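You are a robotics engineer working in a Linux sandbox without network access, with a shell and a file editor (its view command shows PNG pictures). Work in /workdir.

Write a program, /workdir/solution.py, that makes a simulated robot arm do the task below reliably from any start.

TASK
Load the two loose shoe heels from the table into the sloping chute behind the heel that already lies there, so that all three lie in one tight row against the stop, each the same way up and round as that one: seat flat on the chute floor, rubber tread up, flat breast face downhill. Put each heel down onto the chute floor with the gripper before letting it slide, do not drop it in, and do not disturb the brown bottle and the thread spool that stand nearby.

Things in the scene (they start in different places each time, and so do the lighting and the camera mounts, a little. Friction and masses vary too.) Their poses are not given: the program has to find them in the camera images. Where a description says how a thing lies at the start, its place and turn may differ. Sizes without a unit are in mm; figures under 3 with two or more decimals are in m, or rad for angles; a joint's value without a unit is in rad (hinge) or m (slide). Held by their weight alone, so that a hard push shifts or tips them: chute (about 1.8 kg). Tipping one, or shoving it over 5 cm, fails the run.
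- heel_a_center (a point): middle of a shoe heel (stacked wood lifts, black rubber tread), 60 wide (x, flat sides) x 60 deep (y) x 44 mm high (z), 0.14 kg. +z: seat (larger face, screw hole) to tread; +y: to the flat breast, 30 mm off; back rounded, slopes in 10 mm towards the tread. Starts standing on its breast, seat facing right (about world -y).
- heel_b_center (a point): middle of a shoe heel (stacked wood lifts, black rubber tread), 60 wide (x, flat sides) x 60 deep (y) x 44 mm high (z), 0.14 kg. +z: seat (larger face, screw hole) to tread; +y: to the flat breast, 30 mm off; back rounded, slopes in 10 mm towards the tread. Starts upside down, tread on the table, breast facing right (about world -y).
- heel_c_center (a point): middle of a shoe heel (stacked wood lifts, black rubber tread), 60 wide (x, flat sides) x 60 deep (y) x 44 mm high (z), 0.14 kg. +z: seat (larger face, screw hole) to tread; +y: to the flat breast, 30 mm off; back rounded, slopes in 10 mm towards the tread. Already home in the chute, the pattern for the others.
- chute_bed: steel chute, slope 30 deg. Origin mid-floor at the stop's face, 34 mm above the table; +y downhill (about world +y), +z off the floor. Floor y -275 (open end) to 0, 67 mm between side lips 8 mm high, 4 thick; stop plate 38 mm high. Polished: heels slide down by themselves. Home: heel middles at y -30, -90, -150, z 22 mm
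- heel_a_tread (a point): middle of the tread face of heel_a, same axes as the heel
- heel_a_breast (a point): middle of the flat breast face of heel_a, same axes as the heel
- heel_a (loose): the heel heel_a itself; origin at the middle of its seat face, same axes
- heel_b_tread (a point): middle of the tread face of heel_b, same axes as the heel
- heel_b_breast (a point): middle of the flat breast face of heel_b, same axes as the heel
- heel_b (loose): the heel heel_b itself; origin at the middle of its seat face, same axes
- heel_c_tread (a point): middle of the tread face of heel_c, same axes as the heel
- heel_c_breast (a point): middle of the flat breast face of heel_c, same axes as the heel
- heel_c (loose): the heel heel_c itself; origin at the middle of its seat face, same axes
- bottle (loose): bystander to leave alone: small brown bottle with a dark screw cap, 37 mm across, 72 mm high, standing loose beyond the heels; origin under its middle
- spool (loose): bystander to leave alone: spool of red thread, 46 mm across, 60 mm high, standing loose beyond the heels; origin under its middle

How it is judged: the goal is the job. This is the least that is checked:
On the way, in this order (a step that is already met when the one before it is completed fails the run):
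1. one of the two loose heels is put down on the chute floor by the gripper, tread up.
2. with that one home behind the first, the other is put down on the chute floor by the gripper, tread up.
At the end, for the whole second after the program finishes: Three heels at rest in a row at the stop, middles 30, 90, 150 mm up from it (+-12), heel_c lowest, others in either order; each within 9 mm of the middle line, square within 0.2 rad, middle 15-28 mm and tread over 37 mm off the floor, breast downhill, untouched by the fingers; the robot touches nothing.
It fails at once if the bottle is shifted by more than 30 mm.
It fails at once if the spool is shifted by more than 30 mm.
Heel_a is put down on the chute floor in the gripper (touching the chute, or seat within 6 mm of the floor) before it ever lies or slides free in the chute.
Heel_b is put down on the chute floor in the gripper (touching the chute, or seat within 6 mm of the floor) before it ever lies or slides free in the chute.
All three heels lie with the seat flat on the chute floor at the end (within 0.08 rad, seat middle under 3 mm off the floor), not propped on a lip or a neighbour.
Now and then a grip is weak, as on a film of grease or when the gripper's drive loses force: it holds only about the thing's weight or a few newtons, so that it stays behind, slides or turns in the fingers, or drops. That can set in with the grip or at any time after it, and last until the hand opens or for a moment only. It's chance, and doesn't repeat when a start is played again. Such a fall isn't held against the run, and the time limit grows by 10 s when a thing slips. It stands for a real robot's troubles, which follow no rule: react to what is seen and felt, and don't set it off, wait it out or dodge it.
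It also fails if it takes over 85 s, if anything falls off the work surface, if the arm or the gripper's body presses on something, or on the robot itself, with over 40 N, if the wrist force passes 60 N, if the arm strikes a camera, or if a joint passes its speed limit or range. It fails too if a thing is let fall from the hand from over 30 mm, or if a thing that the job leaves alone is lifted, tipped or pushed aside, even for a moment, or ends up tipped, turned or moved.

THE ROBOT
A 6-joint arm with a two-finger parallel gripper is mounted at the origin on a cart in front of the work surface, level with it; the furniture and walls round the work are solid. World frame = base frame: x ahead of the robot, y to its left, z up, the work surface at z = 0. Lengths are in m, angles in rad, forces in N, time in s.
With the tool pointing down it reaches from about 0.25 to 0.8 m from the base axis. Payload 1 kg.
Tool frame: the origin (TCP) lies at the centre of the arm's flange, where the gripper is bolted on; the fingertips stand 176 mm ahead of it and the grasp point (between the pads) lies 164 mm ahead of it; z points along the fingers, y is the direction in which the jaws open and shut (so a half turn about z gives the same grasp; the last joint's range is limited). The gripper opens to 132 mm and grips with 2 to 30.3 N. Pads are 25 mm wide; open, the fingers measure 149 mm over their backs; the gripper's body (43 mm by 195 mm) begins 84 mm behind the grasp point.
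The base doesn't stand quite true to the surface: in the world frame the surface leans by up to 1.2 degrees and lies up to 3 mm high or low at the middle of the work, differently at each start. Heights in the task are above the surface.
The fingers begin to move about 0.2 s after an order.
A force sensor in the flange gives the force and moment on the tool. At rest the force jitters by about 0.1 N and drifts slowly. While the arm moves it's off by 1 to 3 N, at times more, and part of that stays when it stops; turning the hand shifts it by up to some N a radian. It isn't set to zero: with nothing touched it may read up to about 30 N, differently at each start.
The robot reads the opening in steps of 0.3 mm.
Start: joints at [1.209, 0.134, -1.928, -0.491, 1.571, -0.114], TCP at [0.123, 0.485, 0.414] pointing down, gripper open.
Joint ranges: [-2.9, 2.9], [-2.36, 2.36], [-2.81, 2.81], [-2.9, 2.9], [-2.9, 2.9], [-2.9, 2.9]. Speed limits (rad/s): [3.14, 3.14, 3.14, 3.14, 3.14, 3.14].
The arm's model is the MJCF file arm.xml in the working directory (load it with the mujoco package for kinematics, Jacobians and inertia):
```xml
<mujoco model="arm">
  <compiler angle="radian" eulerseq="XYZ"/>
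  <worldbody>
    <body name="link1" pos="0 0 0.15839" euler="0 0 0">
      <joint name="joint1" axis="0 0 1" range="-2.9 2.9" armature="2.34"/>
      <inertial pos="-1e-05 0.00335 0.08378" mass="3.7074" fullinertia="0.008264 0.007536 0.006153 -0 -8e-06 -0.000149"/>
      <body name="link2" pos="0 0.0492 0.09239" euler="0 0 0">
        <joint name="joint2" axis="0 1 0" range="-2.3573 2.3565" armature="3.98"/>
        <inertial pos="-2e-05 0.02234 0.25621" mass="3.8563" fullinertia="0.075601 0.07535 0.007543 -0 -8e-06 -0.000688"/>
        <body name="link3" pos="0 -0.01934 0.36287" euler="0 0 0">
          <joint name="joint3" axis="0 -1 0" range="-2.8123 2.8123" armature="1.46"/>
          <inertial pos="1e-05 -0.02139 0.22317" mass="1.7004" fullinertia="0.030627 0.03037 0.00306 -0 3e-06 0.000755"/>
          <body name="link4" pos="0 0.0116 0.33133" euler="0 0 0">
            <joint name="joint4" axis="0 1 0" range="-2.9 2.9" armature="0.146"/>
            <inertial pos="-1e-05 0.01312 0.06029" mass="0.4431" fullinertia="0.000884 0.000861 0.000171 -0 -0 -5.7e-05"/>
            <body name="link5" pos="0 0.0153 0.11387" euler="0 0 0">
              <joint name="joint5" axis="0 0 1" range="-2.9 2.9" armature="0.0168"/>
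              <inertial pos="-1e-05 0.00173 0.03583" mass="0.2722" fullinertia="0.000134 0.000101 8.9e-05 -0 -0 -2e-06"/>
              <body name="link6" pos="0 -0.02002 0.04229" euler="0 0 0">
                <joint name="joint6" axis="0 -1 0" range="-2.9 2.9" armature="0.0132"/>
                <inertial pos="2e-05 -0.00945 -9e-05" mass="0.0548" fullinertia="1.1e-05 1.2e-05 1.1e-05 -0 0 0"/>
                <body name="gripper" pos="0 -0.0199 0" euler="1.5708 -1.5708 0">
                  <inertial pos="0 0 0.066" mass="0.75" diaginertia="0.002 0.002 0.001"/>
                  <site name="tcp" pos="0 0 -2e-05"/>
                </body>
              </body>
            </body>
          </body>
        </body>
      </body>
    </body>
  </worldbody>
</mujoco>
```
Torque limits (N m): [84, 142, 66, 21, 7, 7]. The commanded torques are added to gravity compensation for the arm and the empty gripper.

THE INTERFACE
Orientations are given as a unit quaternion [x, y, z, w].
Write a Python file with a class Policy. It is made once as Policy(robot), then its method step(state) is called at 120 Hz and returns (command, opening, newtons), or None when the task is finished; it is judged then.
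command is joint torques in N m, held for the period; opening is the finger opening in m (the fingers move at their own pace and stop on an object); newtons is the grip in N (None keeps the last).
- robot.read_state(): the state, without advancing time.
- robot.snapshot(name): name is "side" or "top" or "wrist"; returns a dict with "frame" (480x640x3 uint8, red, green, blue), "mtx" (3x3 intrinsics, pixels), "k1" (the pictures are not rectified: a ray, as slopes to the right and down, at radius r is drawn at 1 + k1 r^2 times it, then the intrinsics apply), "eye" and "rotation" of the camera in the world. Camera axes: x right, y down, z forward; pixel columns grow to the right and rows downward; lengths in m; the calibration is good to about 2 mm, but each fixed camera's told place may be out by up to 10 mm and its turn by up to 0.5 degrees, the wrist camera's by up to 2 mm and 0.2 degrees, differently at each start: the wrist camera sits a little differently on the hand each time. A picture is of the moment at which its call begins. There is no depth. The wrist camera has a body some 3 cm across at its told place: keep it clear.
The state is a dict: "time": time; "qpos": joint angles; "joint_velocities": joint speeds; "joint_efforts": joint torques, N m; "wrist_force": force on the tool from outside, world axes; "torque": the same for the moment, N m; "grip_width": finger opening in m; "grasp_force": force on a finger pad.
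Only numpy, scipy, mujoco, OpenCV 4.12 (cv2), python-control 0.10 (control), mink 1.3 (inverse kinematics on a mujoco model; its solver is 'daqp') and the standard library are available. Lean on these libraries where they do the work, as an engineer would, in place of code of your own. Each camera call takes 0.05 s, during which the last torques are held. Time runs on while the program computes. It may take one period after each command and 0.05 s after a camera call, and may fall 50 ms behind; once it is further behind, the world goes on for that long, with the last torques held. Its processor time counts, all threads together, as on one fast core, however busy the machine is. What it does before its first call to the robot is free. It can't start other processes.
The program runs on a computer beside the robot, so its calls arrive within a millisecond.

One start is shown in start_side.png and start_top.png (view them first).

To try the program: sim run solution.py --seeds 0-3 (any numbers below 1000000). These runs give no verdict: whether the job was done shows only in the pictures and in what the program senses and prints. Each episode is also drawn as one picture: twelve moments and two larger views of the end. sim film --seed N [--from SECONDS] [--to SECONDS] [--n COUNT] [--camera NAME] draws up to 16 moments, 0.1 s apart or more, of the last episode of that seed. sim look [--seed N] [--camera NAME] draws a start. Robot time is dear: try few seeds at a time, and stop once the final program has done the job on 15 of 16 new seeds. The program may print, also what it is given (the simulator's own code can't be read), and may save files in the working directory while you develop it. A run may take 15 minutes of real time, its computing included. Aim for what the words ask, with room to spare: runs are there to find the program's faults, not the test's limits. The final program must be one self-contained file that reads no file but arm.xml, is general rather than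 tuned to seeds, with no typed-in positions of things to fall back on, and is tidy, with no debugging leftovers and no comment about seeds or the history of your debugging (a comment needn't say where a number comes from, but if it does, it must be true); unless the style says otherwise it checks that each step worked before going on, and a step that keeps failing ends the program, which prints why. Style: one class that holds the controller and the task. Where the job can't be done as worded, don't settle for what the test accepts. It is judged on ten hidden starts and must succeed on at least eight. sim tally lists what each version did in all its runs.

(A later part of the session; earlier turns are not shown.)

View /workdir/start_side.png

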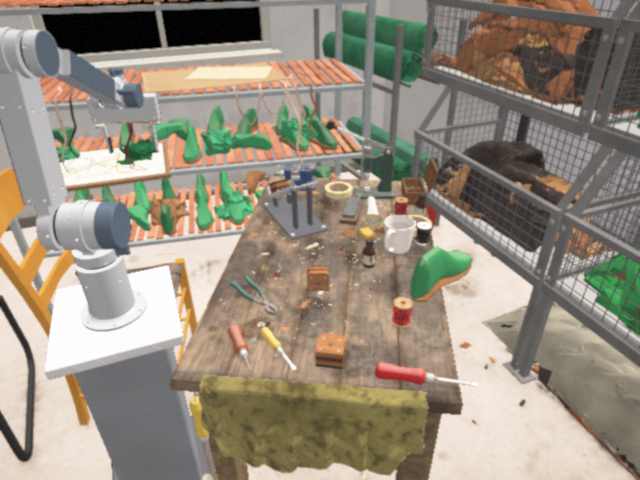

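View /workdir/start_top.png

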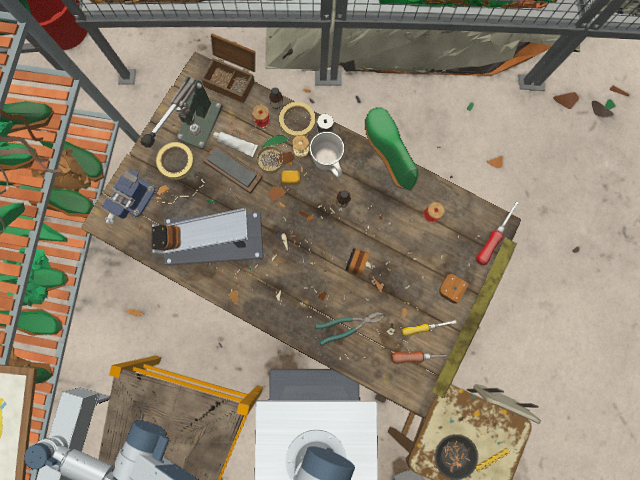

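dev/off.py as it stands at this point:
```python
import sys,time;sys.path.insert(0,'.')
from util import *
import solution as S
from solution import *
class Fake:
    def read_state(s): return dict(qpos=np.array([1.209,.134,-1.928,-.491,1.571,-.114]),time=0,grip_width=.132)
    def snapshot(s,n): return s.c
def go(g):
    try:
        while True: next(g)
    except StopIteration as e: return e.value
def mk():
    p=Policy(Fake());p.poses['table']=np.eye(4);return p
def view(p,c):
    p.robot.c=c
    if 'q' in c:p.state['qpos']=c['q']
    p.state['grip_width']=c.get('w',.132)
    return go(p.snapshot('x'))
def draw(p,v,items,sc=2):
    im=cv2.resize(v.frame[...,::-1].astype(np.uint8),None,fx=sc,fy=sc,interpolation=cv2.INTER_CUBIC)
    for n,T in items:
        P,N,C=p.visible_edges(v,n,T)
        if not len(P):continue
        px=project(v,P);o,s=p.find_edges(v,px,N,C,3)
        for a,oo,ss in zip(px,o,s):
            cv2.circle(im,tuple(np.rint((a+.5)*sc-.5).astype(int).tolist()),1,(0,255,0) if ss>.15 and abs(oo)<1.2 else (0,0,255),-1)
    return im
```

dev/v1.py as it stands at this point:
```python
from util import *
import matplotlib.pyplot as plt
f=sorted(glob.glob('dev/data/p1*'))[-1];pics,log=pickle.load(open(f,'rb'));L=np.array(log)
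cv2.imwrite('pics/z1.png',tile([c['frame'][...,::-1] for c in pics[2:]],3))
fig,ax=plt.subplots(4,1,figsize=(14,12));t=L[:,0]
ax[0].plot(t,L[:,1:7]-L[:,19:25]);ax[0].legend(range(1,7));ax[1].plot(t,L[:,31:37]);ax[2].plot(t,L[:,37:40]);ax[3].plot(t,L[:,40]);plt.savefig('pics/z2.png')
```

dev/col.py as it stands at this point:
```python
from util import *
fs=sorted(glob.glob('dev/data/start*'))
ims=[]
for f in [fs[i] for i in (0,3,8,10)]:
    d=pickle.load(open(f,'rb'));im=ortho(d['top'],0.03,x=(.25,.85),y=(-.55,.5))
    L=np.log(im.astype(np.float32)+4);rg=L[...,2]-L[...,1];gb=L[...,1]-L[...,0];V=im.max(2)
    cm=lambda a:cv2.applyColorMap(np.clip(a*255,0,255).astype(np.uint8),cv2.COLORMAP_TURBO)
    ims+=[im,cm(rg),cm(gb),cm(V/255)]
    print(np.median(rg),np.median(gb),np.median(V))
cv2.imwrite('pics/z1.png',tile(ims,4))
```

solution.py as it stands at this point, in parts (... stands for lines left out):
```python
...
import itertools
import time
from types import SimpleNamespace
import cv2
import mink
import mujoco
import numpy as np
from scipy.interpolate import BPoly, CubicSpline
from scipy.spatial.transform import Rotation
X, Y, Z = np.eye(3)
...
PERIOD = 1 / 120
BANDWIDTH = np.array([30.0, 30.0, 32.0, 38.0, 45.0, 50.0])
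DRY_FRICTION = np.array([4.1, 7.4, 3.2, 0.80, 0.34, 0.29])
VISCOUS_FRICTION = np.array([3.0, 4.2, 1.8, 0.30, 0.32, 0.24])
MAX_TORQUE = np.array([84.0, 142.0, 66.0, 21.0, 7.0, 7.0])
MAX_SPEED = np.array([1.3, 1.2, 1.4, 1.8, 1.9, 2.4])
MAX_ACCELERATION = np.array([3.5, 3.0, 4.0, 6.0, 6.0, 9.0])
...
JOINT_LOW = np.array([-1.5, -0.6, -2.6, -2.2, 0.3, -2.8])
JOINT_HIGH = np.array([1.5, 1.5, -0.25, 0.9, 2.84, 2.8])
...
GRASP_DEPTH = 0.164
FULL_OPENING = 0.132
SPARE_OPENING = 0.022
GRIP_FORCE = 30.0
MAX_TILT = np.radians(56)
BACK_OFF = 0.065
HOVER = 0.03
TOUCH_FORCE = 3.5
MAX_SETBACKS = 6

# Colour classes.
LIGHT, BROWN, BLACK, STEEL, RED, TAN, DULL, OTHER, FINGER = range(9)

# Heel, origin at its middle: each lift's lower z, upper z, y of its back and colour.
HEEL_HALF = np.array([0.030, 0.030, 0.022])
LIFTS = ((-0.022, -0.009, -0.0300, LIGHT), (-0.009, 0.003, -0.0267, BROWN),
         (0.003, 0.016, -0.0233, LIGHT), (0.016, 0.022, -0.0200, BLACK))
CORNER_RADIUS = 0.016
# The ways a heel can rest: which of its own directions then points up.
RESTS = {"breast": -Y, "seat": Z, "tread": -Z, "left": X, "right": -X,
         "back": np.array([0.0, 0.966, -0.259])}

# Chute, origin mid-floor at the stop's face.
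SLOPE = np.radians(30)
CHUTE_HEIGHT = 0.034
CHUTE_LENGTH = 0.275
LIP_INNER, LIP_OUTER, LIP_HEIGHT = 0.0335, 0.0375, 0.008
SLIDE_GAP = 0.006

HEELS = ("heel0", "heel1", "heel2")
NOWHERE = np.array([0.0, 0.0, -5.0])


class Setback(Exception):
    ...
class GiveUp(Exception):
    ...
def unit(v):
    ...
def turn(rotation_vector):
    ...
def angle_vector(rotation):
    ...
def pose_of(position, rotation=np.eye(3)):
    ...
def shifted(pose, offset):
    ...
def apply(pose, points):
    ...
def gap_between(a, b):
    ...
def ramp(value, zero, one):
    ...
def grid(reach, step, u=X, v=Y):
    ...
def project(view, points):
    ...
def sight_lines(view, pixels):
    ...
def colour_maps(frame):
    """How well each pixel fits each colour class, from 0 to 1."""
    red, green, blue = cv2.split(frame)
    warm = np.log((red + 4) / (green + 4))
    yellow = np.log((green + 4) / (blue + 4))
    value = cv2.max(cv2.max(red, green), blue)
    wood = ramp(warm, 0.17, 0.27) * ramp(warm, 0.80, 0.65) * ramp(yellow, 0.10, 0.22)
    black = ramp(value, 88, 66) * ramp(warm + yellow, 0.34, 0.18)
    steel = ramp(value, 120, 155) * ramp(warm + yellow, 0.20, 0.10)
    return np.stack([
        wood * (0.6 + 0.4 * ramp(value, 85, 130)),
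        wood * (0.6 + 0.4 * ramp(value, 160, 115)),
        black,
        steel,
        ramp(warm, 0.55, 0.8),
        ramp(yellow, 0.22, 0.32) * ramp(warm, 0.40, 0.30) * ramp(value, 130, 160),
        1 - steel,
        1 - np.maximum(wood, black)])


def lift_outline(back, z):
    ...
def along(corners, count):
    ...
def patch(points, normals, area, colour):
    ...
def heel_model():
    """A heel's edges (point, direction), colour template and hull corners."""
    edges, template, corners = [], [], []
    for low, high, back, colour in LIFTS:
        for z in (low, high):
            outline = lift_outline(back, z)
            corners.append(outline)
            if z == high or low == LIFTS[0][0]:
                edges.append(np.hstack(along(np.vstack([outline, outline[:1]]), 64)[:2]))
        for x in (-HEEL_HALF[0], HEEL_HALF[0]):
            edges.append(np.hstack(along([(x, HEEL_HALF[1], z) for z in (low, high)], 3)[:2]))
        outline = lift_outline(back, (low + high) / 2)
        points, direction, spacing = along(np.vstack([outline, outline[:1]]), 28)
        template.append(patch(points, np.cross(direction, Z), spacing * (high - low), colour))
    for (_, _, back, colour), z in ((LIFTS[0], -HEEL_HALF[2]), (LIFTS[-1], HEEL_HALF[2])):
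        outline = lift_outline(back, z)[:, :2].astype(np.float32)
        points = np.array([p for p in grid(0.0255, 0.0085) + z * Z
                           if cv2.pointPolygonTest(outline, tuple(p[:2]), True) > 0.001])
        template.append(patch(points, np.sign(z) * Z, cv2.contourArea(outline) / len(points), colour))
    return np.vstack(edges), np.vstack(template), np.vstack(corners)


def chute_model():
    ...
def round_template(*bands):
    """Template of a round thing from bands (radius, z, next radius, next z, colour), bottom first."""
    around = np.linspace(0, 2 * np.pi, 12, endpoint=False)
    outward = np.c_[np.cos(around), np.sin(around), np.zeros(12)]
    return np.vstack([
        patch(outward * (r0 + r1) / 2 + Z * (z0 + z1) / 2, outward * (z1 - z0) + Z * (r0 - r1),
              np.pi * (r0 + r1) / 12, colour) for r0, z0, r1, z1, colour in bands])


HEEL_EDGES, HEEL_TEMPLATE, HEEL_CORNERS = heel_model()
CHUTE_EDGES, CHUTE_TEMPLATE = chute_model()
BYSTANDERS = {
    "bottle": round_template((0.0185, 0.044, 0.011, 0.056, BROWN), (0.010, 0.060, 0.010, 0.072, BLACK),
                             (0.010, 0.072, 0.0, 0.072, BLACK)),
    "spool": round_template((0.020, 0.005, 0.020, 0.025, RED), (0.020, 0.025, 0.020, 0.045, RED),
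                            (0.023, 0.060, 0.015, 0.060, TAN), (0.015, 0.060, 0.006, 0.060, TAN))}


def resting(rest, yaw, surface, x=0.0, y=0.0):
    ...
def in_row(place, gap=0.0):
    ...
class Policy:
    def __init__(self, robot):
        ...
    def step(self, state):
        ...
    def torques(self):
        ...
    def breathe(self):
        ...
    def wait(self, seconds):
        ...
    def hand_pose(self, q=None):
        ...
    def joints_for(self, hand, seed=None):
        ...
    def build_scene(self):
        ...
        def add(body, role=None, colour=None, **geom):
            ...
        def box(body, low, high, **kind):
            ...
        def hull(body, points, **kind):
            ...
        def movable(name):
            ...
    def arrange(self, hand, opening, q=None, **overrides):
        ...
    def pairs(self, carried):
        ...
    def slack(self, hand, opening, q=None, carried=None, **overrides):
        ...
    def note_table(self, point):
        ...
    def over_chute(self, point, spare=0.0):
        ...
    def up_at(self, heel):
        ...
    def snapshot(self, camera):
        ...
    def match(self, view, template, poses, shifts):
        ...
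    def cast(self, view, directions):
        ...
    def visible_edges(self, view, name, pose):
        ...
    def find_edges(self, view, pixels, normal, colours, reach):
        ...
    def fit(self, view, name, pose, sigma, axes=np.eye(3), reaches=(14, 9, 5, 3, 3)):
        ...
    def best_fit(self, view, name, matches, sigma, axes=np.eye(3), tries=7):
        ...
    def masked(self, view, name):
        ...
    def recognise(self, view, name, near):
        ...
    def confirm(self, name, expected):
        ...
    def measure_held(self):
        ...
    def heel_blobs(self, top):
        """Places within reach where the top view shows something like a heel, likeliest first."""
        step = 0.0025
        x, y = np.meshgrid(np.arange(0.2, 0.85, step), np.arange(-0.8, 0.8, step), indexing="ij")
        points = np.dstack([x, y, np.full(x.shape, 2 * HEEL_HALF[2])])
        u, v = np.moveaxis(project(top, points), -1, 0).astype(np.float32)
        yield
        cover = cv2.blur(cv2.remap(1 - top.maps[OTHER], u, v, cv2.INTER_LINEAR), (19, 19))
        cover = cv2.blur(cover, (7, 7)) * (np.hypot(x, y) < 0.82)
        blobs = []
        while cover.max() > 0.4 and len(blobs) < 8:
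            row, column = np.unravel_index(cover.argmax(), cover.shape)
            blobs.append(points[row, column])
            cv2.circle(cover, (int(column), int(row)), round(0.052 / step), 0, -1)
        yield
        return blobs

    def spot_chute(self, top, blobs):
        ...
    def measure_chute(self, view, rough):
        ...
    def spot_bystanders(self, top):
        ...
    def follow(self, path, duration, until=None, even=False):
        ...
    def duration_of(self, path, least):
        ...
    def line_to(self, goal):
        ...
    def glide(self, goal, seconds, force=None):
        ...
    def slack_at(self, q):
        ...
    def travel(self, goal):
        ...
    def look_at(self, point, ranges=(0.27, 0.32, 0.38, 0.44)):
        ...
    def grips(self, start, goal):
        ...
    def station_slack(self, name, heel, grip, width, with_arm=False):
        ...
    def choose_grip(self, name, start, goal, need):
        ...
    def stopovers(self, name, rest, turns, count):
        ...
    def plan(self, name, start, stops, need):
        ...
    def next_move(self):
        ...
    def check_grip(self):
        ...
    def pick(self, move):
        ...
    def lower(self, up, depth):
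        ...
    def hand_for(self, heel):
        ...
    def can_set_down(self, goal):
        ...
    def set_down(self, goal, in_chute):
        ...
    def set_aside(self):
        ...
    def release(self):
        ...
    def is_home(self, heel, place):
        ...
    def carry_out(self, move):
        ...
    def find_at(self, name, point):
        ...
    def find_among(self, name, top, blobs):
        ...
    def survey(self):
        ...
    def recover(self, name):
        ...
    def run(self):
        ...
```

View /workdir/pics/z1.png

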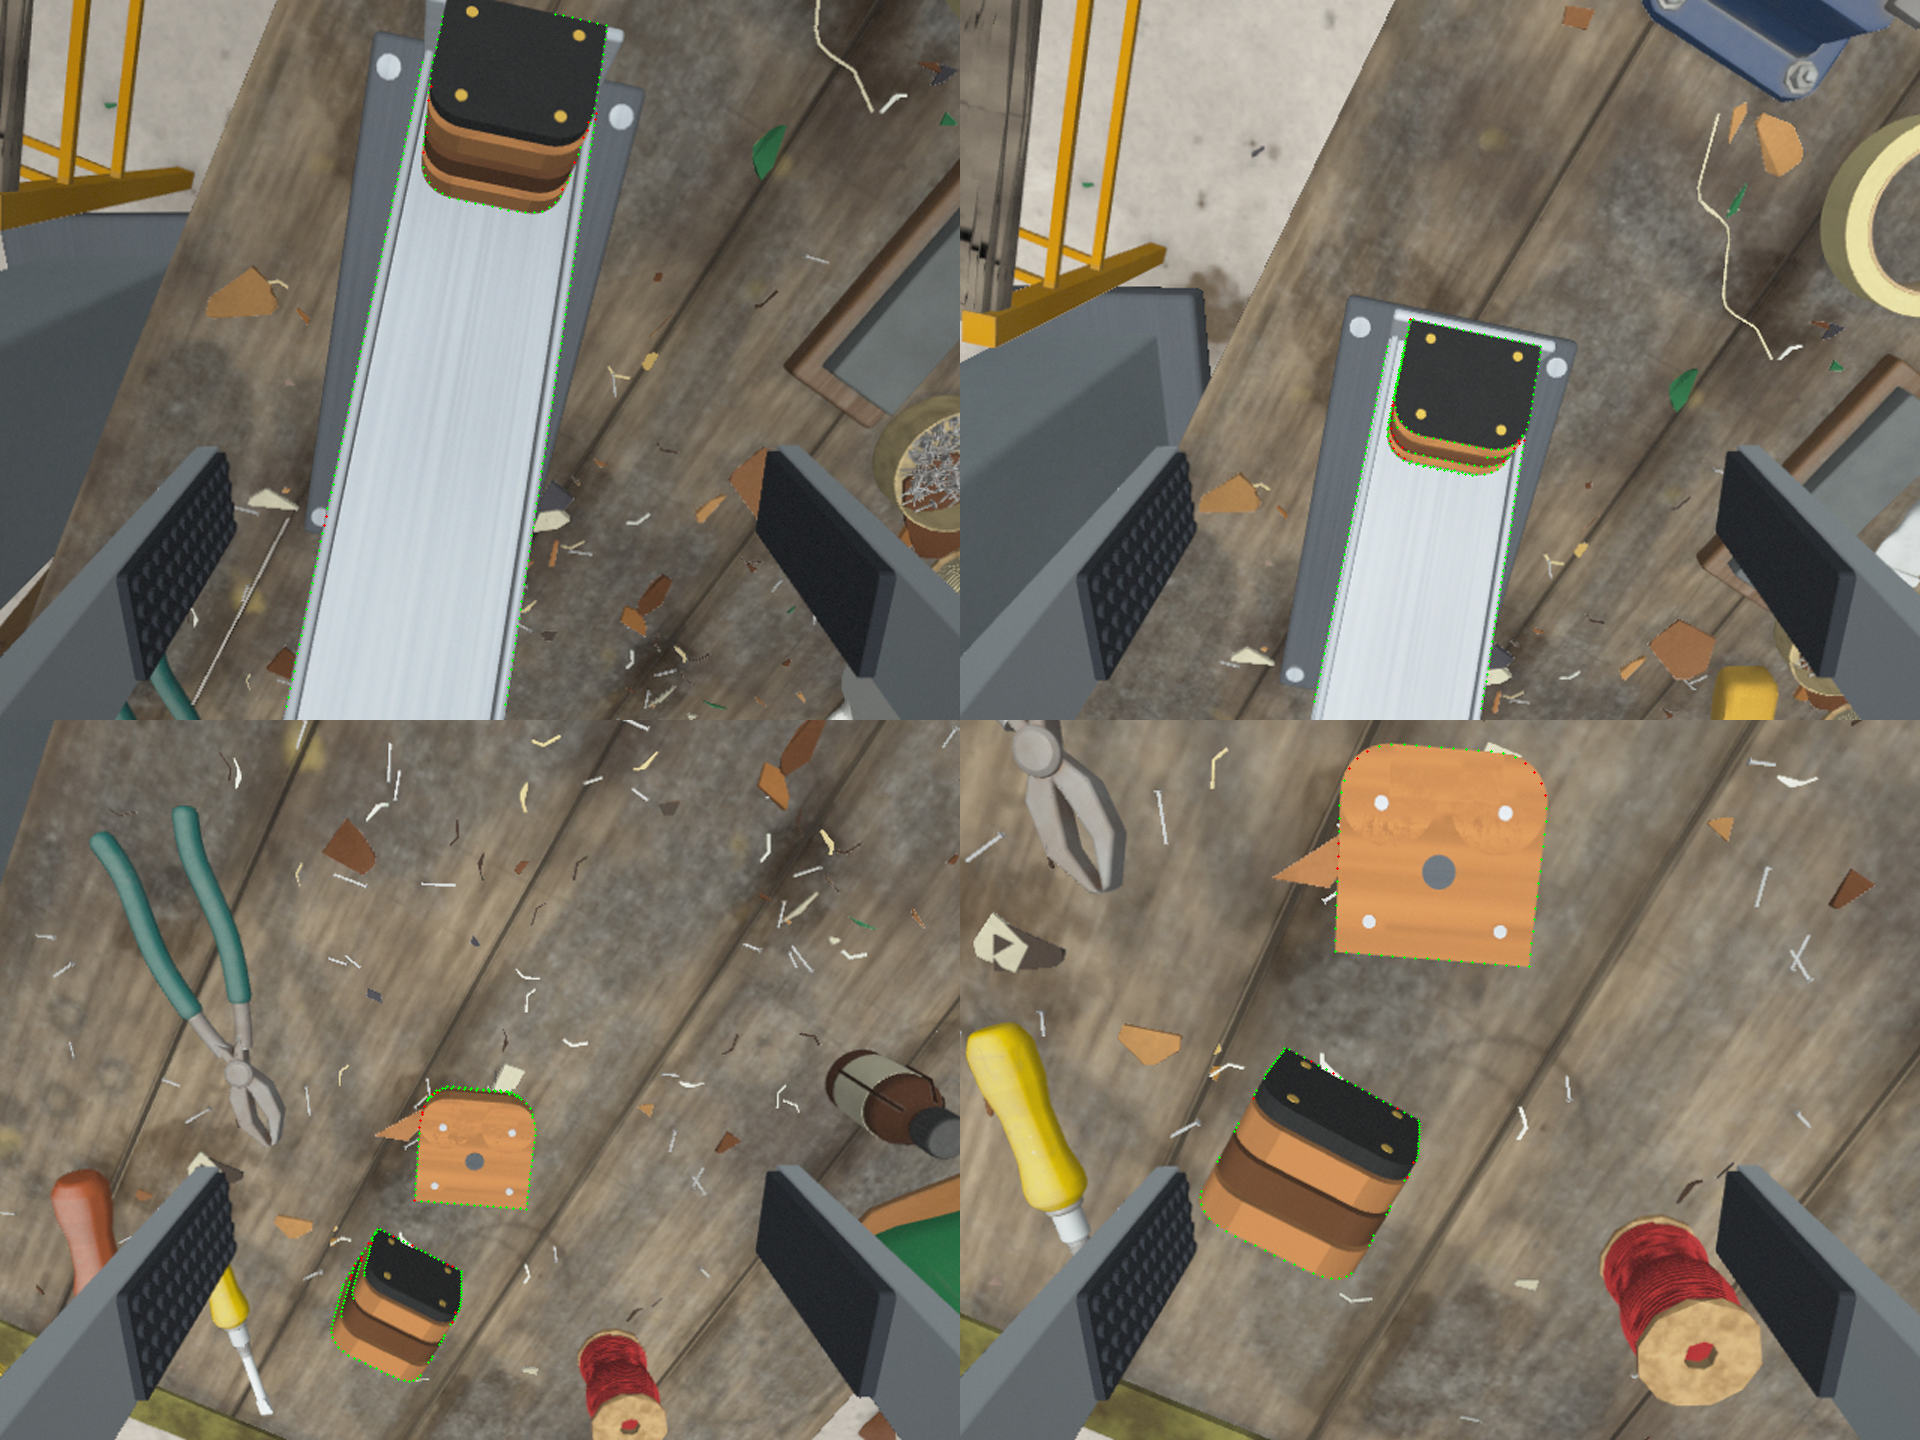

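```bash
cd /workdir; python - <<'E'
s=open('solution.py').read()
s=s.replace("""            if z == high or low == LIFTS[0][0]:
                edges.append(np.hstack(along(np.vstack([outline, outline[:1]]), 64)[:2]))
""","""            rim = np.hstack(along(np.vstack([outline, outline[:1]]), 64)[:2])
            # Away from the stepped back, a lift's lower rim is the upper rim of the lift before.
            edges.append(rim if z == high or low == LIFTS[0][0] else rim[rim[:, 1] < back + 0.01])
""")
open('solution.py','w').write(s)
E
cat > dev/geo.py <<'E'
from off import *
pics,log=pickle.load(open(sorted(glob.glob('dev/data/p1*'))[-1],'rb'))
p=mk();top=view(p,pics[0]);b=go(p.heel_blobs(top));r=go(p.spot_chute(top,b))
V={i:view(p,pics[i]) for i in range(2,9)}
go(p.measure_chute(V[3],r))
for n,bb in zip(('heel1','heel2'),b[1:3]):p.poses[n]=go(p.recognise(V[4],n,bb))
P0=dict(p.poses)
items=[(2,'heel0'),(3,'heel0'),(4,'heel1'),(4,'heel2'),(5,'heel1'),(6,'heel1'),(6,'heel2'),(7,'heel1'),(7,'heel2'),(8,'heel1'),(8,'heel2')]
def ev(x,show=False):
    z1,z2,z3,b1,b2,b3,R=x*1e-3
    S.LIFTS=((-.022,z1,-.03,0),(z1,z2,b1,1),(z2,z3,b2,0),(z3,.022,b3,2));S.CORNER_RADIUS=R
    S.HEEL_EDGES,S.HEEL_TEMPLATE,S.HEEL_CORNERS=heel_model()
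    p=mk();p.poses=dict(P0);c=[]
    for i,n in items:
        T,q=go(p.fit(V[i],n,P0[n],[.01]*3+[.05]*3,reaches=(5,3,3)))
        P,N,C=p.visible_edges(V[i],n,T);o,s=p.find_edges(V[i],project(V[i],P),N,C,3)
        c.append(np.mean(np.minimum(o[s>.15]**2,2)))
        if show:print(i,n,T[:3,3],round(q,2),round(c[-1],2))
    return np.mean(c)
x=np.array([-9,3,16,-26.7,-23.3,-20,16.]);best=ev(x,1)
for st in (1,.5,.25):
  for rep in range(2):
    for j in range(7):
        for d in(st,-st):
            y=x.copy();y[j]+=d;c=ev(y)
            if c<best:best=c;x=y
  print(x,best)
ev(x,1)
for lo in (.037,.0375,.038,.0385):
    S.LIP_OUTER=lo;S.CHUTE_EDGES,S.CHUTE_TEMPLATE=chute_model();p=mk()
    for i in (2,3):
        go(p.measure_chute(V[i],r));T=p.poses['chute'];print(lo,T[:3,3],Ro.from_matrix(T[:3,:3]).as_euler('xyz'),(np.linalg.inv(T)@p.poses['heel0'])[:3,3])
E
python dev/geo.py
```

```text
2 heel0 [0.5563 0.3138 0.0767] 0.86 0.41
3 heel0 [0.5563 0.313  0.0756] 0.78 0.37
4 heel1 [ 0.4947 -0.1653  0.0254] 0.89 0.32
4 heel2 [ 0.4517 -0.2712  0.0314] 0.8 0.38
5 heel1 [ 0.4956 -0.1661  0.0232] 0.88 0.32
6 heel1 [ 0.4953 -0.1662  0.0235] 0.86 0.31
6 heel2 [ 0.4517 -0.2717  0.0308] 0.8 0.3
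7 heel1 [ 0.4953 -0.1661  0.0232] 0.86 0.32
7 heel2 [ 0.4518 -0.27    0.0311] 0.88 0.21
8 heel1 [ 0.4953 -0.1652  0.0217] 0.57 0.76
8 heel2 [ 0.4518 -0.2723  0.0298] 0.82 0.48
[ -8.    3.   15.  -26.7 -23.3 -19.   14. ] 0.16027350584954186
[ -8.    3.   15.  -26.7 -23.3 -19.   14. ] 0.16027350584954186
[ -8.     3.    15.25 -26.7  -23.05 -19.    14.  ] 0.15192588268226112
2 heel0 [0.5563 0.3138 0.0765] 0.9 0.35
3 heel0 [0.5564 0.313  0.0749] 0.85 0.14
4 heel1 [ 0.4951 -0.1655  0.0247] 0.96 0.1
4 heel2 [ 0.4515 -0.2719  0.03  ] 0.82 0.21
5 heel1 [ 0.4954 -0.1661  0.0233] 0.95 0.09
6 heel1 [ 0.4952 -0.1665  0.0232] 0.95 0.02
6 heel2 [ 0.4516 -0.2719  0.03  ] 0.82 0.1
7 heel1 [ 0.4952 -0.1646  0.0243] 0.87 0.21
7 heel2 [ 0.4514 -0.2716  0.0302] 0.89 0.12
8 heel1 [ 0.4953 -0.1662  0.0224] 0.87 0.03
8 heel2 [ 0.4521 -0.272   0.0322] 0.83 0.29
0.037 [0.5583 0.3285 0.0421] [-0.541  -0.0029 -0.1885] [ 0.001  -0.0304  0.0212]
0.037 [0.5589 0.3277 0.0406] [-0.5179  0.0006 -0.1894] [ 0.0003 -0.0299  0.0222]
0.0375 [0.5586 0.3283 0.0419] [-0.5177  0.0008 -0.1906] [ 0.0006 -0.0299  0.0223]
0.0375 [0.559  0.3274 0.0402] [-0.5022  0.0025 -0.1905] [ 0.0001 -0.0295  0.0232]
0.038 [0.5588 0.3281 0.0416] [-0.4948  0.0049 -0.1919] [ 0.0002 -0.0294  0.0232]
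0.038 [0.5594 0.3273 0.04  ] [-0.4856  0.0026 -0.1919] [-0.0003 -0.0291  0.0238]
0.0385 [0.5592 0.328  0.0415] [-0.4797  0.0068 -0.1939] [-0.0003 -0.029   0.0238]
0.0385 [0.5601 0.3272 0.0401] [-0.4709  0.0011 -0.1941] [-0.0009 -0.0288  0.0242]
```

```bash
cd /workdir; python - <<'E'
s=open('solution.py').read()
s=s.replace("""LIFTS = ((-0.022, -0.009, -0.0300, LIGHT), (-0.009, 0.003, -0.0267, BROWN),
         (0.003, 0.016, -0.0233, LIGHT), (0.016, 0.022, -0.0200, BLACK))
CORNER_RADIUS = 0.016""","""LIFTS = ((-0.022, -0.008, -0.0300, LIGHT), (-0.008, 0.003, -0.0267, BROWN),
         (0.003, 0.015, -0.0231, LIGHT), (0.015, 0.022, -0.0195, BLACK))
CORNER_RADIUS = 0.014""").replace("0.0335, 0.0375, 0.008","0.0335, 0.0373, 0.008")
open('solution.py','w').write(s)
E
cat > dev/t2.py <<'E'
from off import *
ims=[]
B=[(372,102),(945-575,65),(1508-1150,83),(353,418-325),(953-575,409-325),(1497-1150,412-325),(374,752-650),(938-575,717-650),(1527-1150,753-650),(345,1058-975),(916-575,1081-975),(1519-1150,1060-975)]
for f,(c,r) in zip(sorted(glob.glob('dev/data/start*')),B):
    d=pickle.load(open(f,'rb'));u,v=proj(d['top'],np.array([.85-r*.002,.6-c*.002,.03])).astype(int)
    im=d['top']['frame'][v-15:v+15,u-15:u+15];print(im[11,15],im[18,15],im[16,11])
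    ims.append(cv2.resize(im[...,::-1],None,fx=10,fy=10,interpolation=0))
cv2.imwrite('pics/z1.png',tile(ims,6))
E
python dev/t2.py
```

View /workdir/pics/z1.png

```text
[77 78 76] [64 39 24] [62 39 25]
[98 98 92] [71 47 33] [79 50 35]
[87 88 81] [76 55 42] [85 47 32]
[89 90 88] [69 39 24] [61 44 38]
[76 77 78] [47 29 16] [74 48 34]
[84 86 81] [71 43 20] [61 43 30]
[77 78 73] [69 46 35] [70 47 35]
[80 82 77] [74 42 30] [37 23  3]
[86 85 88] [71 41 23] [65 48 36]
[86 83 82] [68 41 27] [67 51 37]
[100  97  93] [78 60 48] [75 54 37]
[80 81 77] [57 38 28] [69 39 24]
```

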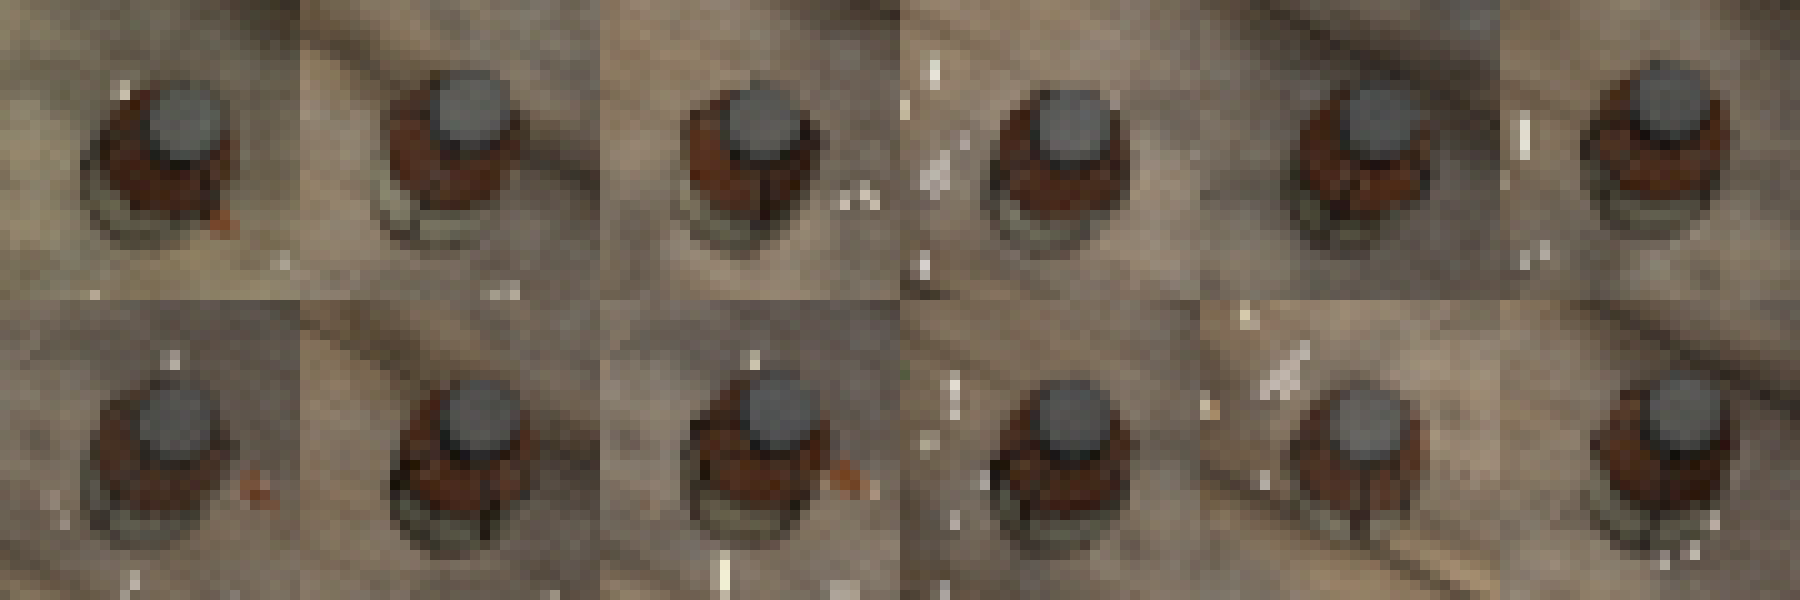

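```bash
cd /workdir; python - <<'E'
s=open('solution.py').read()
s=s.replace("RED, TAN, DULL, OTHER, FINGER = range(9)","RED, TAN, GLASS, CAP, DULL, OTHER, FINGER = range(11)")
s=s.replace("""        1 - steel,
""","""        ramp(warm, 0.17, 0.27) * ramp(value, 125, 95),
        ramp(warm + yellow, 0.22, 0.12) * ramp(value, 135, 110),
        1 - steel,
""")
s=s.replace("""round_template((0.0185, 0.044, 0.011, 0.056, BROWN), (0.010, 0.060, 0.010, 0.072, BLACK),
                             (0.010, 0.072, 0.0, 0.072, BLACK))""","""round_template((0.0185, 0.044, 0.012, 0.054, GLASS), (0.010, 0.072, 0.005, 0.072, CAP),
                             (0.005, 0.072, 0.0, 0.072, CAP))""")
open('solution.py','w').write(s)
E
cat > dev/t3.py <<'E'
from off import *
ims=[]
for f in sorted(glob.glob('dev/data/start*')):
    d=pickle.load(open(f,'rb'));p=mk();top=view(p,d['top']);b=go(p.heel_blobs(top));r=go(p.spot_chute(top,b))
    im=d['top']['frame'][...,::-1].copy();pt=lambda x:tuple(np.rint(project(top,x)).astype(int).tolist())
    for i,x in enumerate(b):cv2.putText(im,str(i),pt(x),0,.5,(255,255,0),1)
    for e in CHUTE_EDGES[::6]:cv2.circle(im,pt(apply(r,e[:3])),1,(0,0,255),-1)
    for n,bb in zip(HEELS[1:],[x for x in b if x[1]<.1]):
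        p.poses[n]=go(p.match(top,HEEL_TEMPLATE,[resting(k,y,np.eye(4),*bb[:2]) for k in('breast','tread') for y in np.arange(0,6.28,.26)],grid(.012,.004)))[0][1]
    go(p.spot_bystanders(top))
    for n in BYSTANDERS:
        cv2.circle(im,pt(p.poses[n][:3,3]+.06*Z),12,(0,255,0),1)
        pl=np.array([.5,-.2,0])+grid(.4,.005);pl=pl[(np.linalg.norm(pl-p.poses[n][:3,3],axis=1)>.04)&(pl[:,0]>.25)&(np.linalg.norm(pl,axis=1)<.85)]
        s2=go(p.match(p.masked(top,None),BYSTANDERS[n],[np.eye(4)],pl))[0]
        print(n,round(1e6*go(p.match(top,BYSTANDERS[n],[p.poses[n]],grid(.005,.001)))[0][0]),round(1e6*s2[0]),s2[1][:2,3],end=' ')
    print()
    ims.append(im[130:380,70:540])
cv2.imwrite('pics/z1.png',tile(ims,4))
E
python dev/t3.py
```

View /workdir/pics/z1.png

```text
bottle 223 20 [ 0.835 -0.145] spool 556 389 [0.83 0.06] 
bottle 213 -2 [ 0.73  -0.245] spool 550 379 [0.845 0.045] 
bottle 222 7 [ 0.74 -0.23] spool 532 303 [0.845 0.05 ] 
bottle 228 19 [ 0.83  -0.175] spool 539 367 [0.84 0.04] 
bottle 213 27 [ 0.83  -0.165] spool 539 359 [0.84  0.045] 
bottle 223 12 [ 0.76 -0.2 ] spool 561 389 [0.83 0.05] 
bottle 188 22 [ 0.805 -0.19 ] spool 528 301 [0.84 0.05] 
bottle 228 22 [ 0.795 -0.195] spool 560 381 [0.84 0.05] 
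bottle 215 20 [ 0.735 -0.23 ] spool 537 366 [0.84 0.04] 
bottle 229 33 [ 0.825 -0.18 ] spool 528 279 [0.845 0.05 ] 
bottle 193 9 [ 0.825 -0.165] spool 530 373 [0.84 0.05] 
bottle 209 38 [ 0.815 -0.17 ] spool 563 373 [0.825 0.05 ] 
bottle 224 32 [0.72 0.19] spool 536 356 [0.84  0.055] 
bottle 195 -6 [ 0.75 -0.22] spool 549 286 [0.755 0.08 ] 
bottle 223 1 [ 0.815 -0.17 ] spool 559 369 [0.835 0.06 ] 
bottle 195 1 [ 0.81 -0.18] spool 553 382 [0.84 0.05]
```

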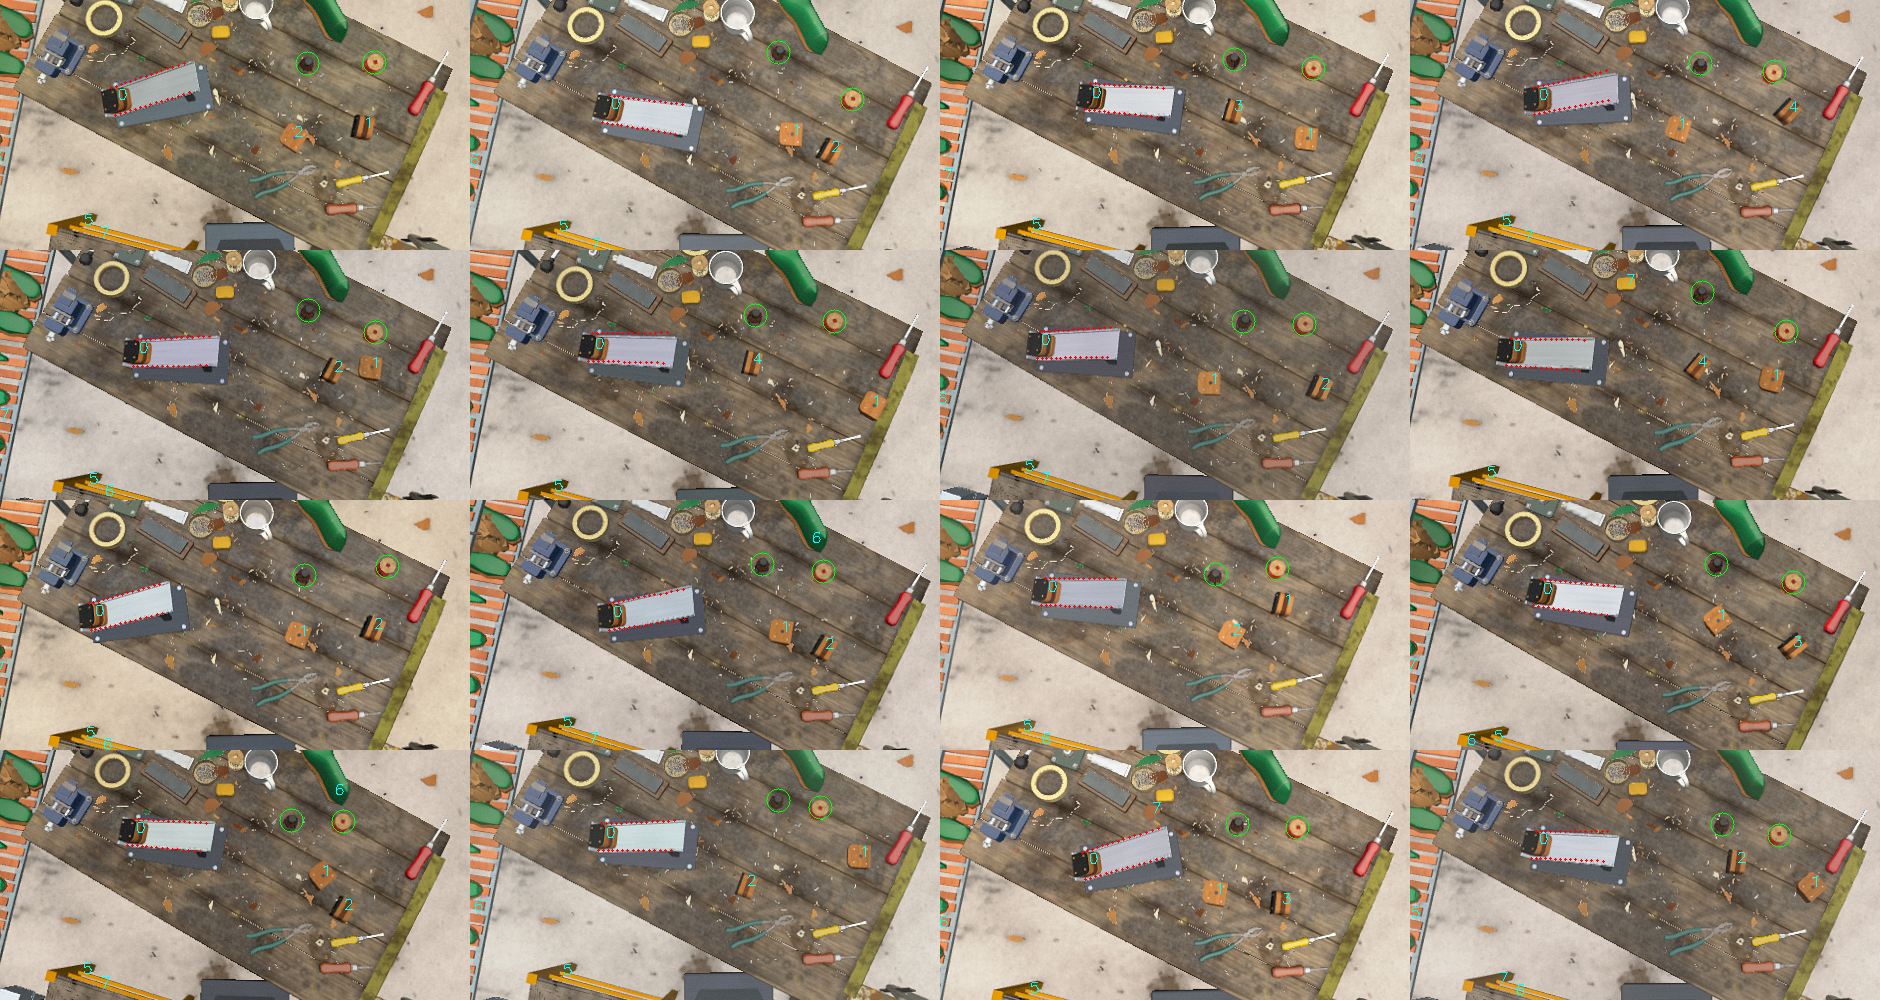

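```bash
cd /workdir; python - <<'E'
s=open('solution.py').read()
s=s.replace("""        cover = cv2.blur(cv2.remap(1 - top.maps[OTHER], u, v, cv2.INTER_LINEAR), (19, 19))
        cover = cv2.blur(cover, (7, 7)) * (np.hypot(x, y) < 0.82)
        blobs = []
        while cover.max() > 0.4 and""","""        colour = cv2.remap(1 - top.maps[OTHER], u, v, cv2.INTER_LINEAR)
        cover = cv2.blur(cv2.blur(colour, (19, 19)), (7, 7)) - 0.5 * cv2.blur(colour, (51, 51))
        cover *= (np.hypot(x, y) < 0.8) & (np.abs(y) < 1.4 * x)
        blobs = []
        while cover.max() > 0.3 and""")
s=s.replace("np.arange(0.2, 0.85, step), np.arange(-0.8, 0.8, step)","np.arange(0.25, 0.85, step), np.arange(-0.7, 0.7, step)")
s=s.replace("""                            (0.023, 0.060, 0.015, 0.060, TAN), (0.015, 0.060, 0.006, 0.060, TAN))}""","""                            (0.022, 0.060, 0.016, 0.060, TAN))}""")
open('solution.py','w').write(s)
E
python dev/t3.py
cat > dev/dry.py <<'E'
from off import *
import sys
class Dry(Policy):
    def follow(s,path,duration,until=None,even=False):
        s.q_ref=path(1.);s.state['qpos']=s.q_ref;s.state['time']+=duration*(.7 if even else 1);yield
        return even
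    def wait(s,t):
        s.state['time']+=t;yield
    def snapshot(s,c):
        s.state['time']+=.15;yield
        return SimpleNamespace(hand=s.hand_pose())
    def fit(s,view,name,pose,*a,**k):
        yield
        return pose,1.
    def lower(s,up,depth):
        yield from s.glide(shifted(s.hand_pose(),-.012*up),.9);return True
    def next_move(s):
        t=time.process_time();m=yield from Policy.next_move(s);dt=time.process_time()-t
        h0=s.poses[m.name]@m.grip;h1=m.goal@m.grip
        s.txt+=f" | {m.name[-1]} {'L' if m.loads else m.goal[:2,3].round(2)} {np.degrees(np.arccos(-h0[2,2])):.0f}/{np.degrees(np.arccos(-h1[2,2])):.0f}{'A' if h0[1,0]>0 else 'B'} {dt:.2f}s"
        s.state['time']+=dt*1.4;s.w=m.width;return m
    def survey(s):
        s.camera=pose_of([.0852,-.0045,.0204],np.array([[0,-.9529,-.3034],[1,0,0],[0,-.3034,.9529]]))
        s.row=['heel0']
        for pt in (apply(s.poses['chute'],-.09*Y),s.poses['heel1'][:3,3],s.poses['heel2'][:3,3]):
            assert (yield from s.look_at(pt)) is not None
        corners=[s.poses[n][:2,3] for n in (*HEELS[1:],*BYSTANDERS)]+[apply(s.poses["chute"], -CHUTE_LENGTH * Y)[:2]]
        outline = cv2.convexHull(np.array(corners, np.float32))
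        s.spots = np.array([spot for spot in np.mean(corners, axis=0) + grid(0.36, 0.02)[:, :2] if cv2.pointPolygonTest(outline, tuple(spot), True) > -0.015])
def run(P):
    p=Dry(Fake());p.poses=P;p.txt='';p.state.update(wrist_force=np.zeros(3),grasp_force=30.,torque=np.zeros(3));o=p.opening
    try:
        for _ in p.task:
            if p.opening!=o:o=p.opening;p.state['time']+=.2
            p.state['grip_width']=p.opening if p.opening else p.w
    except GiveUp as e: print('GIVEUP',e,{k:v[:2,3] for k,v in P.items()})
    print(p.txt)
if __name__=='__main__':
  for f in sorted(glob.glob('dev/data/start*')):
    d=pickle.load(open(f,'rb'));p=mk();top=view(p,d['top']);b=go(p.heel_blobs(top));r=go(p.spot_chute(top,b));print(np.array(b)[:,1])
    for n,bb in zip(HEELS[1:],[x for x in b if x[1]<.1]):
        p.poses[n]=go(p.match(top,HEEL_TEMPLATE,[resting(k,y+o,np.eye(4),*bb[:2]) for k,o in(('breast',0),('tread',0)) for y in np.arange(-.7,.4,.05)],grid(.012,.004)))[0][1]
    go(p.spot_bystanders(top));p.poses['chute']=r;p.poses['heel0']=r@in_row(0)
    run(p.poses)
E
python dev/dry.py
```

```text
bottle 223 20 [ 0.835 -0.145] spool 328 155 [0.83 0.06] 
bottle 213 -2 [ 0.73  -0.245] spool 321 150 [0.845 0.045] 
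bottle 222 7 [ 0.74 -0.23] spool 313 98 [0.845 0.05 ] 
bottle 228 19 [ 0.83  -0.175] spool 315 144 [0.84 0.04] 
bottle 213 27 [ 0.83  -0.165] spool 317 139 [0.84  0.045] 
bottle 223 12 [ 0.76 -0.2 ] spool 331 154 [0.83 0.05] 
bottle 188 22 [ 0.805 -0.19 ] spool 306 96 [0.84 0.05] 
bottle 228 22 [ 0.795 -0.195] spool 332 149 [0.84 0.05] 
bottle 215 20 [ 0.735 -0.23 ] spool 327 142 [0.84 0.04] 
bottle 229 33 [ 0.825 -0.18 ] spool 305 86 [0.845 0.05 ] 
bottle 193 9 [ 0.825 -0.165] spool 303 149 [0.84 0.05] 
bottle 209 38 [ 0.815 -0.17 ] spool 339 142 [0.825 0.05 ] 
bottle 224 32 [0.72 0.19] spool 314 136 [0.84  0.055] 
bottle 195 -6 [ 0.75 -0.22] spool 316 75 [0.755 0.08 ] 
bottle 223 1 [ 0.815 -0.17 ] spool 329 140 [0.835 0.06 ] 
bottle 195 1 [ 0.81 -0.18] spool 316 152 [0.84 0.05] 
[ 0.3625 -0.29   -0.1025 -0.2325 -0.215   0.1225  0.1025 -0.1825]
Setback at 14.1 s: there is no clear way for the arm
Traceback (most recent call last):
  File "/workdir/dev/dry.py", line 44, in <module>
    run(p.poses)
    ~~~^^^^^^^^^
  File "/workdir/dev/dry.py", line 33, in run
    for _ in p.task:
             ^^^^^^
  File "/workdir/solution.py", line 1110, in run
    yield from self.recover(lost)
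  File "/workdir/solution.py", line 1095, in recover
    if last is not None and (yield from self.find_at(name, last[:3, 3])):
                             ^^^^^^^^^^^^^^^^^^^^^^^^^^^^^^^^^^^^^^^^^^
  File "/workdir/solution.py", line 1040, in find_at
    pose = None if view is None else (yield from self.recognise(view, name, point))
                                      ^^^^^^^^^^^^^^^^^^^^^^^^^^^^^^^^^^^^^^^^^^^^
  File "/workdir/solution.py", line 593, in recognise
    clean = self.masked(view, name)
  File "/workdir/solution.py", line 582, in masked
    maps = view.maps.copy()
           ^^^^^^^^^
AttributeError: 'types.SimpleNamespace' object has no attribute 'maps'
```

```bash
cd /workdir; wc -l solution.py; python - <<'E'
s=open('dev/dry.py').read()
s=s.replace("    def survey(s):","""    def recover(s,n):
        raise GiveUp('rec')
        yield
    def travel(s,q):
        try: yield from Policy.travel(s,q)
        except Setback:
            print(s.q_ref,q,s.held and s.held.name,s.slack_at(s.q_ref),s.slack_at(q))
            print(np.array([s.slack_at(s.q_ref+(q-s.q_ref)*u) for u in np.linspace(0,1,25)]));raise
    def survey(s):""").replace(";print(np.array(b)[:,1])","")
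open('dev/dry.py','w').write(s)
E
python dev/dry.py
```

```text
1121 solution.py
[ 0.2026  0.5967 -1.6734 -0.7154  2.0942 -1.5384] [ 0.0092  0.5876 -1.9013 -0.4645  0.9053 -0.9025] None 0.02 0.012156537976893438
[ 0.02    0.017  -0.0006 -0.0098 -0.0211 -0.0277 -0.0346 -0.0419 -0.0325 -0.024  -0.0249 -0.0205 -0.0099 -0.014  -0.0133 -0.0223 -0.0318 -0.0419 -0.0437
 -0.0381 -0.0283 -0.0184 -0.014   0.0019  0.0122]
Setback at 13.9 s: there is no clear way for the arm
GIVEUP rec {'table': array([0., 0.]), 'heel1': array([0.5666, 0.3096]), 'heel2': array([ 0.4525, -0.1025]), 'bottle': array([ 0.6473, -0.1453]), 'spool': array([ 0.6463, -0.3253]), 'chute': array([0.555 , 0.3755]), 'heel0': array([0.5576, 0.3607])}
 | 1 L 30/30A 0.01s | 2 [ 0.48 -0.12] 45/45A 0.13s
All three heels lie in the row at 31.6 s.
 | 1 L 25/35A 0.02s | 2 [ 0.56 -0.16] 45/45A 0.13s | 2 L 30/30A 0.06s
Setback at 35.4 s: the heel slipped and was set aside
GIVEUP rec {'table': array([0., 0.]), 'heel1': array([0.5832, 0.2267]), 'heel2': array([ 0.5404, -0.199 ]), 'bottle': array([ 0.683, -0.114]), 'spool': array([ 0.649, -0.329]), 'chute': array([0.5925, 0.293 ]), 'heel0': array([0.5904, 0.2782])}
 | 1 [ 0.5  -0.26] 40/50A 0.06s | 1 L 15/45A 0.09s | 2 L 30/30B 0.08s
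[-0.38    0.488  -2.0426 -0.9598  1.5708 -1.9508] [-0.0109  0.6891 -2.104  -1.2332  0.7855 -1.5862] None 0.02 0.006587191067410578
[0.02   0.02   0.02   0.02   0.02   0.0185 0.0158 0.0134 0.0114 0.0097 0.0083 0.0073 0.0068 0.0066 0.0067 0.0071 0.0078 0.0087 0.0098 0.0113 0.0131 0.0152
 0.013  0.0095 0.0066]
Setback at 21.3 s: there is no clear way for the arm
GIVEUP rec {'table': array([0., 0.]), 'heel1': array([ 0.5006, -0.1358]), 'heel2': array([0.572 , 0.2836]), 'bottle': array([ 0.6623, -0.1043]), 'spool': array([ 0.6383, -0.3033]), 'chute': array([0.572 , 0.3505]), 'heel0': array([0.572 , 0.3355])}
 | 2 L 30/30A 0.03s | 1 [ 0.5  -0.14] 0/0A 0.49s | 1 [ 0.5  -0.14] 45/45A 0.11s
Setback at 32.7 s: the heel slipped and was set aside
GIVEUP rec {'table': array([0., 0.]), 'heel1': array([ 0.5207, -0.1685]), 'heel2': array([0.573 , 0.2569]), 'bottle': array([ 0.6828, -0.154 ]), 'spool': array([ 0.6178, -0.335 ]), 'chute': array([0.58  , 0.3235]), 'heel0': array([0.5784, 0.3086])}
 | 2 L 25/35A 0.02s | 1 [ 0.52 -0.17] 45/45A 0.15s | 1 L 25/35A 0.08s
All three heels lie in the row at 35.0 s.
 | 2 L 35/25B 0.02s | 1 [ 0.54 -0.17] 45/45B 0.16s | 1 L 30/30B 0.07s
All three heels lie in the row at 31.0 s.
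 | 2 L 25/35A 0.02s | 1 [ 0.5  -0.08] 35/55A 0.16s | 1 L 25/35A 0.07s
All three heels lie in the row at 31.7 s.
 | 2 L 25/35A 0.04s | 1 [ 0.55 -0.13] 45/45A 0.21s | 1 L 25/35A 0.11s
All three heels lie in the row at 31.5 s.
 | 1 L 25/35A 0.03s | 2 [ 0.49 -0.1 ] 45/45A 0.24s | 2 L 25/35A 0.10s
All three heels lie in the row at 33.1 s.
 | 2 L 25/35A 0.03s | 1 [ 0.51 -0.17] 45/45B 0.22s | 1 L 30/30B 0.11s
Setback at 15.8 s: the heel slipped and was set aside
GIVEUP rec {'table': array([0., 0.]), 'heel1': array([ 0.5798, -0.171 ]), 'heel2': array([ 0.479 , -0.1175]), 'bottle': array([ 0.6375, -0.0795]), 'spool': array([ 0.6515, -0.2505]), 'chute': array([0.6075, 0.3935]), 'heel0': array([0.6054, 0.3787])}
 | 1 L 25/35A 0.02s
Setback at 33.2 s: the heel slipped and was set aside
GIVEUP rec {'table': array([0., 0.]), 'heel1': array([ 0.5318, -0.2105]), 'heel2': array([0.5866, 0.278 ]), 'bottle': array([ 0.678, -0.137]), 'spool': array([ 0.631, -0.342]), 'chute': array([0.6005, 0.3435]), 'heel0': array([0.5974, 0.3288])}
 | 2 L 25/35A 0.03s | 1 [ 0.53 -0.21] 45/45A 0.21s | 1 L 30/30A 0.11s
Setback at 15.9 s: the heel slipped and was set aside
GIVEUP rec {'table': array([0., 0.]), 'heel1': array([ 0.4872, -0.0773]), 'heel2': array([ 0.515 , -0.1915]), 'bottle': array([ 0.6588, -0.1045]), 'spool': array([ 0.6598, -0.2465]), 'chute': array([0.62 , 0.338]), 'heel0': array([0.6174, 0.3232])}
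 | 1 L 20/40A 0.03s
Setback at 37.0 s: the heel slipped and was set aside
GIVEUP rec {'table': array([0., 0.]), 'heel1': array([ 0.5401, -0.1342]), 'heel2': array([0.608 , 0.2819]), 'bottle': array([ 0.701 , -0.1365]), 'spool': array([ 0.679 , -0.2485]), 'chute': array([0.615 , 0.3485]), 'heel0': array([0.6134, 0.3336])}
 | 2 L 35/25B 0.03s | 1 [ 0.54 -0.13] 45/45B 0.22s | 1 L 30/30B 0.10s
All three heels lie in the row at 39.3 s.
 | 1 L 25/35A 0.02s | 2 [ 0.5  -0.17] 0/0A 0.35s | 2 [ 0.5  -0.17] 45/45A 0.12s | 2 L 30/30A 0.09s
All three heels lie in the row at 33.1 s.
 | 1 L 25/35A 0.03s | 2 [ 0.51 -0.2 ] 55/35B 0.22s | 2 L 30/30B 0.11s
```

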